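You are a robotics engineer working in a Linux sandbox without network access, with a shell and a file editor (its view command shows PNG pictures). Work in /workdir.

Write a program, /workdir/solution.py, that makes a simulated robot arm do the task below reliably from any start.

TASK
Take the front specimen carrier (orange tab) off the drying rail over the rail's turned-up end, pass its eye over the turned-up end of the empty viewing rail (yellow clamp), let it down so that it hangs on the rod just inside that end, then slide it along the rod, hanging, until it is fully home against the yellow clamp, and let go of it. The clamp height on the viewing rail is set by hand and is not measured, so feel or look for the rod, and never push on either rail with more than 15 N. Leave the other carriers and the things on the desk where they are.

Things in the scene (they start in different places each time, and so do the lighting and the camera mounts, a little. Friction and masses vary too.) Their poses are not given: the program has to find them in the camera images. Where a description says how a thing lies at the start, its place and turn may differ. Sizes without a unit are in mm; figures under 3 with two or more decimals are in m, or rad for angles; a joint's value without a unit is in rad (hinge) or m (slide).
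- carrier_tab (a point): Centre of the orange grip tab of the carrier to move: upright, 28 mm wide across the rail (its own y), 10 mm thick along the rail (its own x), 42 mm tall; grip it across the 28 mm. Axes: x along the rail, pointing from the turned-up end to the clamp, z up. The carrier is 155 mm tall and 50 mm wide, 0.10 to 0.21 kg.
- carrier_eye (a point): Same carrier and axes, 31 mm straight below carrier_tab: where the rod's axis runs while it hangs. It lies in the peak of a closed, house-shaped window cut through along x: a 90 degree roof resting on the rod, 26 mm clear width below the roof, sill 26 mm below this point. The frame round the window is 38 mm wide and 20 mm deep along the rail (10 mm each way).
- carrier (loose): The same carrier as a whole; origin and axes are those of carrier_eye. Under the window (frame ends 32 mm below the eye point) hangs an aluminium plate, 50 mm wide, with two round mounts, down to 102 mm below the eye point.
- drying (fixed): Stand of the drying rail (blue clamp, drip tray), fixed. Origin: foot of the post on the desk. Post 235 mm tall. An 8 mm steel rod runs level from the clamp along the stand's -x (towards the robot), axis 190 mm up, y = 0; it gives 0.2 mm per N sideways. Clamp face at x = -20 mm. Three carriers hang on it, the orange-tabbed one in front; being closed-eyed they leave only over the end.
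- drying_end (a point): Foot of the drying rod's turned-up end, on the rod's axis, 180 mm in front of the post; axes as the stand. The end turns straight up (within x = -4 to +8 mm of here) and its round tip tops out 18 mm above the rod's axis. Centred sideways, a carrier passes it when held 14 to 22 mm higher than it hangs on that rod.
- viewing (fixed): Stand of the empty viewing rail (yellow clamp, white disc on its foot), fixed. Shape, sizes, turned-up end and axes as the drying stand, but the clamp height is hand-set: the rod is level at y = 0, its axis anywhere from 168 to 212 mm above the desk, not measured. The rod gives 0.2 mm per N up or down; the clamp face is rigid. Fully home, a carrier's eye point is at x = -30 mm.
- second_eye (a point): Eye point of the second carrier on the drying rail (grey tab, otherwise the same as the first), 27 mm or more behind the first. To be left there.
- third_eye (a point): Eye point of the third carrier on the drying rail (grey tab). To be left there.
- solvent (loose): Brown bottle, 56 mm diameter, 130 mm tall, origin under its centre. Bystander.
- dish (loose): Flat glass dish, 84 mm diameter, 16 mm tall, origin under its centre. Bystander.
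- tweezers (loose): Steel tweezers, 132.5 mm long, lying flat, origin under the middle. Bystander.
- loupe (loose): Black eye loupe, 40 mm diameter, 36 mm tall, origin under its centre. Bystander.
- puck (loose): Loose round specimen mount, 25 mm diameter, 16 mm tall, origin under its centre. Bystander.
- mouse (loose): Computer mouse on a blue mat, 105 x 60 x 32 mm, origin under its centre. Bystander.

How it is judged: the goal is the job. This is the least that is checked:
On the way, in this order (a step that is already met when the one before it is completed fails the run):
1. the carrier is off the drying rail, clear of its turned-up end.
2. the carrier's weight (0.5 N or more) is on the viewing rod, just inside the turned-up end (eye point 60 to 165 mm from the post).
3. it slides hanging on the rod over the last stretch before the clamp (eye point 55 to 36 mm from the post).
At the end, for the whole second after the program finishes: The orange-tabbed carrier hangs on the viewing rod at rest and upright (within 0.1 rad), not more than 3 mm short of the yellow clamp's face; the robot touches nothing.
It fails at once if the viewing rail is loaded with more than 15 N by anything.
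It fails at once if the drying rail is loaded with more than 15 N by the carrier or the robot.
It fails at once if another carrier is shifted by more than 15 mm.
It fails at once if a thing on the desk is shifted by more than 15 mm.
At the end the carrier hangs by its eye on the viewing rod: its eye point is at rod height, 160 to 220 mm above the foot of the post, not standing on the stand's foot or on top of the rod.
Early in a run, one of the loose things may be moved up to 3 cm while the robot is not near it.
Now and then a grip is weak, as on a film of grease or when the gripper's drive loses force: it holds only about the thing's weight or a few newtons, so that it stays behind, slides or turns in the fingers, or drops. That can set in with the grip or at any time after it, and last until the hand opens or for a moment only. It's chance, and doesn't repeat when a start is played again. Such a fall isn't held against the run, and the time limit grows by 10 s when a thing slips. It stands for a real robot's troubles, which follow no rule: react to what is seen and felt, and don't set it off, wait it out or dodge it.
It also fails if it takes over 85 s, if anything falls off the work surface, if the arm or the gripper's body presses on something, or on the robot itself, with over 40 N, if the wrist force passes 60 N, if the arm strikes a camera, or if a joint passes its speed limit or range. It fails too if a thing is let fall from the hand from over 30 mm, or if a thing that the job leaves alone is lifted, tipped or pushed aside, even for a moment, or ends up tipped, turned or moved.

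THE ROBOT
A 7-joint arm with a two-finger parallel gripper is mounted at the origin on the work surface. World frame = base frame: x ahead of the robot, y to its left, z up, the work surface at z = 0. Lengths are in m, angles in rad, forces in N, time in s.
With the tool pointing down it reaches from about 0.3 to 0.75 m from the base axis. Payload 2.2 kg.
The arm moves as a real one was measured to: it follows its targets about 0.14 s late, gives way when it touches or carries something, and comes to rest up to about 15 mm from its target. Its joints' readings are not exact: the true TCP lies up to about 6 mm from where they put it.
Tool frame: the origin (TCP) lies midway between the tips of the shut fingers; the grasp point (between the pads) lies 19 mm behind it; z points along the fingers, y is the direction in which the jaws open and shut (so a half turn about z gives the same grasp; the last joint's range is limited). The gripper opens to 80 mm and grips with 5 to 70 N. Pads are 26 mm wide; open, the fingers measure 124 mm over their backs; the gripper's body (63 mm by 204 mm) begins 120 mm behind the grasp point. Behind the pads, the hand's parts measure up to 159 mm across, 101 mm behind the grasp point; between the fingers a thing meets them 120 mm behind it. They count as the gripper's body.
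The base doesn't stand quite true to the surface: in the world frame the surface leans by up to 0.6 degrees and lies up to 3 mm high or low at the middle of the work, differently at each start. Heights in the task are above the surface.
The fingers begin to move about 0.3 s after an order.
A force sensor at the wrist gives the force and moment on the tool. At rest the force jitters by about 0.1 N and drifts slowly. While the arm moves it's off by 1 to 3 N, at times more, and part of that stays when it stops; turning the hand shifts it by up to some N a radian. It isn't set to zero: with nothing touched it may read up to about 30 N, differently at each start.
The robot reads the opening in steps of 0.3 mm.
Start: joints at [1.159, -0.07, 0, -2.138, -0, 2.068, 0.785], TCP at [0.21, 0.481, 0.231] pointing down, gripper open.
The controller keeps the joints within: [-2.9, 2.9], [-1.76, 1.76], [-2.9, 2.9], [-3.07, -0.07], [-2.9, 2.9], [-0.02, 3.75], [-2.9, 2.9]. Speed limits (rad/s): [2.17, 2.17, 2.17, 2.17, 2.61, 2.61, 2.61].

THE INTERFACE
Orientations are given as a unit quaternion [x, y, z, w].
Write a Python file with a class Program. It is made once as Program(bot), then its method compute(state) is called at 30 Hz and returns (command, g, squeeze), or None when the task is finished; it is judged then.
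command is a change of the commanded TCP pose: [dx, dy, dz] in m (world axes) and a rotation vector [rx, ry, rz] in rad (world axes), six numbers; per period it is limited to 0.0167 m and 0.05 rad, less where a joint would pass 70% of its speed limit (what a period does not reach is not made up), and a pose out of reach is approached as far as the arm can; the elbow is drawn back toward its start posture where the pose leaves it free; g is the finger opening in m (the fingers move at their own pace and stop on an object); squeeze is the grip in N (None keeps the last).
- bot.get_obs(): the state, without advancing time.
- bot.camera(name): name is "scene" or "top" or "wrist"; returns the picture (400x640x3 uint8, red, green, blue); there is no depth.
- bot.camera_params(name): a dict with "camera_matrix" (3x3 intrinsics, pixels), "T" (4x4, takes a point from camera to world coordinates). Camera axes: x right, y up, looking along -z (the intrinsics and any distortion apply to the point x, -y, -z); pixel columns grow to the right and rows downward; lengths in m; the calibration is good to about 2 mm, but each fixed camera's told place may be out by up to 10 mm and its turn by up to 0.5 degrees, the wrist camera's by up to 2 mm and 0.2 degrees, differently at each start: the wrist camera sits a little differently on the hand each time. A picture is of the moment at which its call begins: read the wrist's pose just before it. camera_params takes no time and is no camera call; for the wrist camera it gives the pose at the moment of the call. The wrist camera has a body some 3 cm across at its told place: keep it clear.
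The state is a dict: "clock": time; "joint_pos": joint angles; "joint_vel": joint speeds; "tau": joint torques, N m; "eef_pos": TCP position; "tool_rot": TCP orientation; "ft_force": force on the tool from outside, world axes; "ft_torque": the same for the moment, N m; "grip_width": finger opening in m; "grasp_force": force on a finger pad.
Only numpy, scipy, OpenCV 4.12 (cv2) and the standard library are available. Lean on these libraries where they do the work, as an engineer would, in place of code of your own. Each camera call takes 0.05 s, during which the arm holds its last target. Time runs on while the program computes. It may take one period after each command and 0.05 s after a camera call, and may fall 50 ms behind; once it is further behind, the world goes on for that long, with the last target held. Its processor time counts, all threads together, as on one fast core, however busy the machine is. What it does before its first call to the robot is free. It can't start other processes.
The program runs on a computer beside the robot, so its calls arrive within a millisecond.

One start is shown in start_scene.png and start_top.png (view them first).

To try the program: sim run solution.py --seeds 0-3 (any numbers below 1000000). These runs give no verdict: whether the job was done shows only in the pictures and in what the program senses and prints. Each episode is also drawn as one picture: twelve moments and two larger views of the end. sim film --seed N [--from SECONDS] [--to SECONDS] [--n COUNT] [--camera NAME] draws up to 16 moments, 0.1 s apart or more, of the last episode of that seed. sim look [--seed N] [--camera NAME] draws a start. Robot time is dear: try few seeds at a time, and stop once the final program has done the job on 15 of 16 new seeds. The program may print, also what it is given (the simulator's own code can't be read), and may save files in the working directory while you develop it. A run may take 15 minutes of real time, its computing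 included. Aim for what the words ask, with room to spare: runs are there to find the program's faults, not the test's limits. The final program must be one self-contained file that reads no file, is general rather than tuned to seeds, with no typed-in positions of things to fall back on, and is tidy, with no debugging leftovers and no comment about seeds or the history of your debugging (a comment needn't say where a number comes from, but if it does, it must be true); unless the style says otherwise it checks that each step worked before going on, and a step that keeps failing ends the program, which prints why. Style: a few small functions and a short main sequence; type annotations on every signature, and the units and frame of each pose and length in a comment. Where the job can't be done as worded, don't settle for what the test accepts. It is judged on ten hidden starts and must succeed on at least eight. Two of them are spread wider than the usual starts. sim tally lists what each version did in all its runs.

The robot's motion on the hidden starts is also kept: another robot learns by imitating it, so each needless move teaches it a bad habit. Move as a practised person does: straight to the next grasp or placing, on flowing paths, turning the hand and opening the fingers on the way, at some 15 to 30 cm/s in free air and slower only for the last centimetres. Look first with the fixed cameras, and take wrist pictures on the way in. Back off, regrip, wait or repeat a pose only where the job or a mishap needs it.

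View /workdir/start_scene.png

View /workdir/start_top.png

```bash
cd /workdir; ls -la; sim --help; sim run --help; sim film --help; sim look --help; nproc; python3 -c "import cv2,scipy,numpy;print(cv2.__version__,scipy.__version__,numpy.__version__)"; python3 -c "import matplotlib"
```

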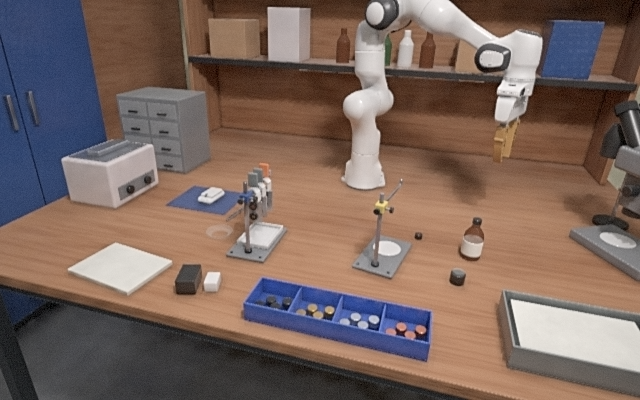

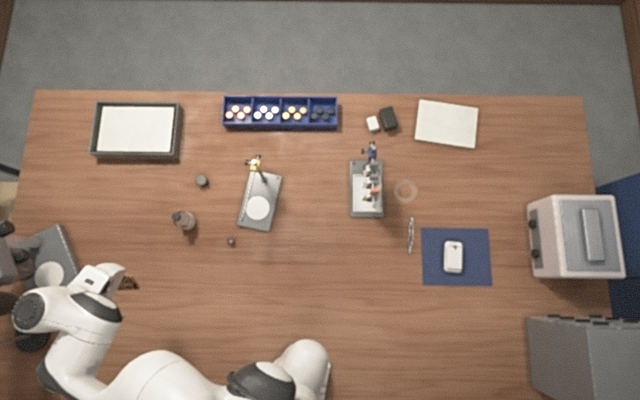

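```text
total 756
drwxr-xr-x  3 agent agent   4096 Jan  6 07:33 .
drwxr-xr-x 23 root  root    4096 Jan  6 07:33 ..
drwxr-xr-x  2 agent agent   4096 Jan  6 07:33 pics
-rw-r--r--  1 agent agent 395668 Jan  1  1970 start_scene.png
-rw-r--r--  1 agent agent 361489 Jan  1  1970 start_top.png
usage: sim [-h] {run,look,film,tally} ...

positional arguments:
  {run,look,film,tally}

options:
  -h, --help            show this help message and exit
usage: sim run [-h] [--seeds SEEDS] [--film] program

positional arguments:
  program

options:
  -h, --help     show this help message and exit
  --seeds SEEDS
  --film
usage: sim film [-h] [--seed SEED] [--from START] [--to STOP] [--n N]
                [--camera CAMERA]

options:
  -h, --help       show this help message and exit
  --seed SEED
  --from START
  --to STOP
  --n N
  --camera CAMERA
usage: sim look [-h] [--seed SEED] [--camera CAMERA]

options:
  -h, --help       show this help message and exit
  --seed SEED
  --camera CAMERA
4
4.12.0 1.16.1 2.3.5
Traceback (most recent call last):
  File "<string>", line 1, in <module>
    import matplotlib
ModuleNotFoundError: No module named 'matplotlib'
```

```bash
cd /workdir; for s in 0 1 2; do sim look --seed $s; done; sim look --seed 0 --camera wrist; ls pics; sim tally
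```

```bash
cd /workdir; mkdir -p d; cat > probe.py <<'E'
import numpy as np, cv2, pickle, time, os
class Program:
    def __init__(s,bot):
        s.bot=bot
    def compute(s,st):
        d={'st':st}
        for n in ['scene','top','wrist']:
            d[n]=(s.bot.camera_params(n),s.bot.camera(n))
        print(st); print({n:d[n][0] for n in ['scene','top','wrist']})
        k=len(os.listdir('/workdir/d'))
        pickle.dump(d,open('/workdir/d/p%d_%d.pkl'%(k,os.getpid()),'wb'))
        return None
E
sim run probe.py --seeds 0-1; ls d pics
```

```text
picture: /workdir/pics/look_1.png
picture: /workdir/pics/look_2.png
picture: /workdir/pics/look_3.png
picture: /workdir/pics/look_4.png
look_1.png
look_2.png
look_3.png
look_4.png
no runs yet
```

```text
seed 0: ran (1.45 s)
  peaks (forces smoothed over 0.04 s; joint_speed as a share of its limit): {'wrist_N': 0.03, 'joint_speed': 0.0}
  printed:
    {'clock': 0.0, 'joint_pos': array([ 1.15899898e+00, -6.93011287e-02, -8.05483005e-04, -2.13747174e+00,
           -1.69683377e-07,  2.06790163e+00,  7.85002203e-01]), 'joint_vel': array([-7.75357838e-04, -2.80425728e-04, -6.64596378e-04,  1.68019892e-04,
            6.33690911e-04,  1.12973263e-03,  4.31913752e-05]), 'tau': array([ 2.02438049e-02, -2.77656566e+01,  1.77451720e-03,  2.26401561e+01,
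            5.52923442e-01,  2.41155467e+00, -2.16960732e-02]), 'eef_pos': array([0.21058553, 0.48110293, 0.23092082]), 'tool_rot': array([ 8.36957354e-01,  5.47268096e-01, -1.27793769e-04,  5.03301736e-05]), 'ft_force': array([ 2.34671744,  4.27910002, -7.15273807]), 'ft_torque': array([ 0.09774245, -0.13580632, -0.05215981]), 'grasp_force': 0.0, 'grip_width': 0.080372}
    {'scene': {'camera_matrix': array([[416.09867215,   0.        , 313.57103595],
           [  0.        , 416.09867215, 201.89508833],
           [  0.        ,   0.        ,   1.        ]]), 'T': array([[-0.25387859, -0.40212802,  0.87968103,  1.63567413],
           [ 0.96710346, -0.12059643,  0.22398079,  0.23077518],
           [ 0.01601744,  0.9076065 ,  0.41951625,  0.67255721],
           [ 0.        ,  0.        ,  0.        ,  1.        ]])}, 'top': {'camera_matrix': array([[388.2546168 ,   0.        , 323.79918194],
           [  0.        , 388.2546168 , 196.83236085],
           [  0.        ,   0.        ,   1.        ]]), 'T': array([[-0.02539984,  0.97377904, -0.22607352,  0.2672457 ],
           [-0.99964417, -0.02658416, -0.00219528, -0.07018314],
           [-0.00814769,  0.22593731,  0.97410777,  1.36510022],
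           [ 0.        ,  0.        ,  0.        ,  1.        ]])}, 'wrist': {'camera_matrix': array([[390.65928811,   0.        , 325.42027388],
           [  0.        , 390.65928811, 202.48077423],
           [  0.        ,   0.        ,   1.        ]]), 'T': array([[ 0.91548489,  0.39156223,  0.09255506,  0.25665362],
           [-0.40235069,  0.89159187,  0.20779281,  0.53365456],
           [-0.00115753, -0.22747077,  0.97378422,  0.4146839 ],
           [ 0.        ,  0.        ,  0.        ,  1.        ]])}}
seed 1: ran (1.45 s)
  peaks (forces smoothed over 0.04 s; joint_speed as a share of its limit): {'wrist_N': 0.02, 'joint_speed': 0.0}
  printed:
    {'clock': 0.0, 'joint_pos': array([ 1.15900027e+00, -6.93022298e-02, -8.01337854e-04, -2.13747451e+00,
            1.67980659e-07,  2.06790717e+00,  7.84999325e-01]), 'joint_vel': array([-0.00065908, -0.0002086 ,  0.00053629,  0.00033285,  0.00026756,
            0.00029397,  0.00015829]), 'tau': array([-1.27197238e-01, -2.75127271e+01, -1.47683365e-01,  2.27210513e+01,
            5.67625150e-01,  2.43744416e+00, -2.17686910e-02]), 'eef_pos': array([0.21058315, 0.4811047 , 0.2309206 ]), 'tool_rot': array([ 8.36955127e-01,  5.47271502e-01, -1.26176556e-04,  4.92665651e-05]), 'ft_force': array([ 0.57332896, -4.24429817, -1.8488796 ]), 'ft_torque': array([-0.03960642,  0.00403359, -0.04894596]), 'grasp_force': 0.0, 'grip_width': 0.080372}
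    {'scene': {'camera_matrix': array([[416.09867215,   0.        , 313.57103595],
           [  0.        , 416.09867215, 201.89508833],
           [  0.        ,   0.        ,   1.        ]]), 'T': array([[-0.23144821, -0.38151503,  0.89491788,  1.64521921],
           [ 0.97278027, -0.10155153,  0.20829265,  0.21460901],
           [ 0.0114135 ,  0.91876742,  0.39463422,  0.61685858],
           [ 0.        ,  0.        ,  0.        ,  1.        ]])}, 'top': {'camera_matrix': array([[388.2546168 ,   0.        , 323.79918194],
           [  0.        , 388.2546168 , 196.83236085],
           [  0.        ,   0.        ,   1.        ]]), 'T': array([[-0.03679472,  0.97359058, -0.2253165 ,  0.25599949],
           [-0.99925423, -0.03848685, -0.00312073, -0.04974529],
           [-0.01171004,  0.22503364,  0.97428063,  1.38259837],
           [ 0.        ,  0.        ,  0.        ,  1.        ]])}, 'wrist': {'camera_matrix': array([[390.65928811,   0.        , 325.42027388],
           [  0.        , 390.65928811, 202.48077423],
           [  0.        ,   0.        ,   1.        ]]), 'T': array([[ 0.9154873 ,  0.39155721,  0.09255245,  0.25664753],
           [-0.40234521,  0.89159485,  0.20779064,  0.53365746],
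           [-0.00115736, -0.22746773,  0.97378493,  0.4146829 ],
           [ 0.        ,  0.        ,  0.        ,  1.        ]])}}
2 run
d:
p0_1096.pkl
p1_1097.pkl

pics:
look_1.png
look_2.png
look_3.png
look_4.png
```

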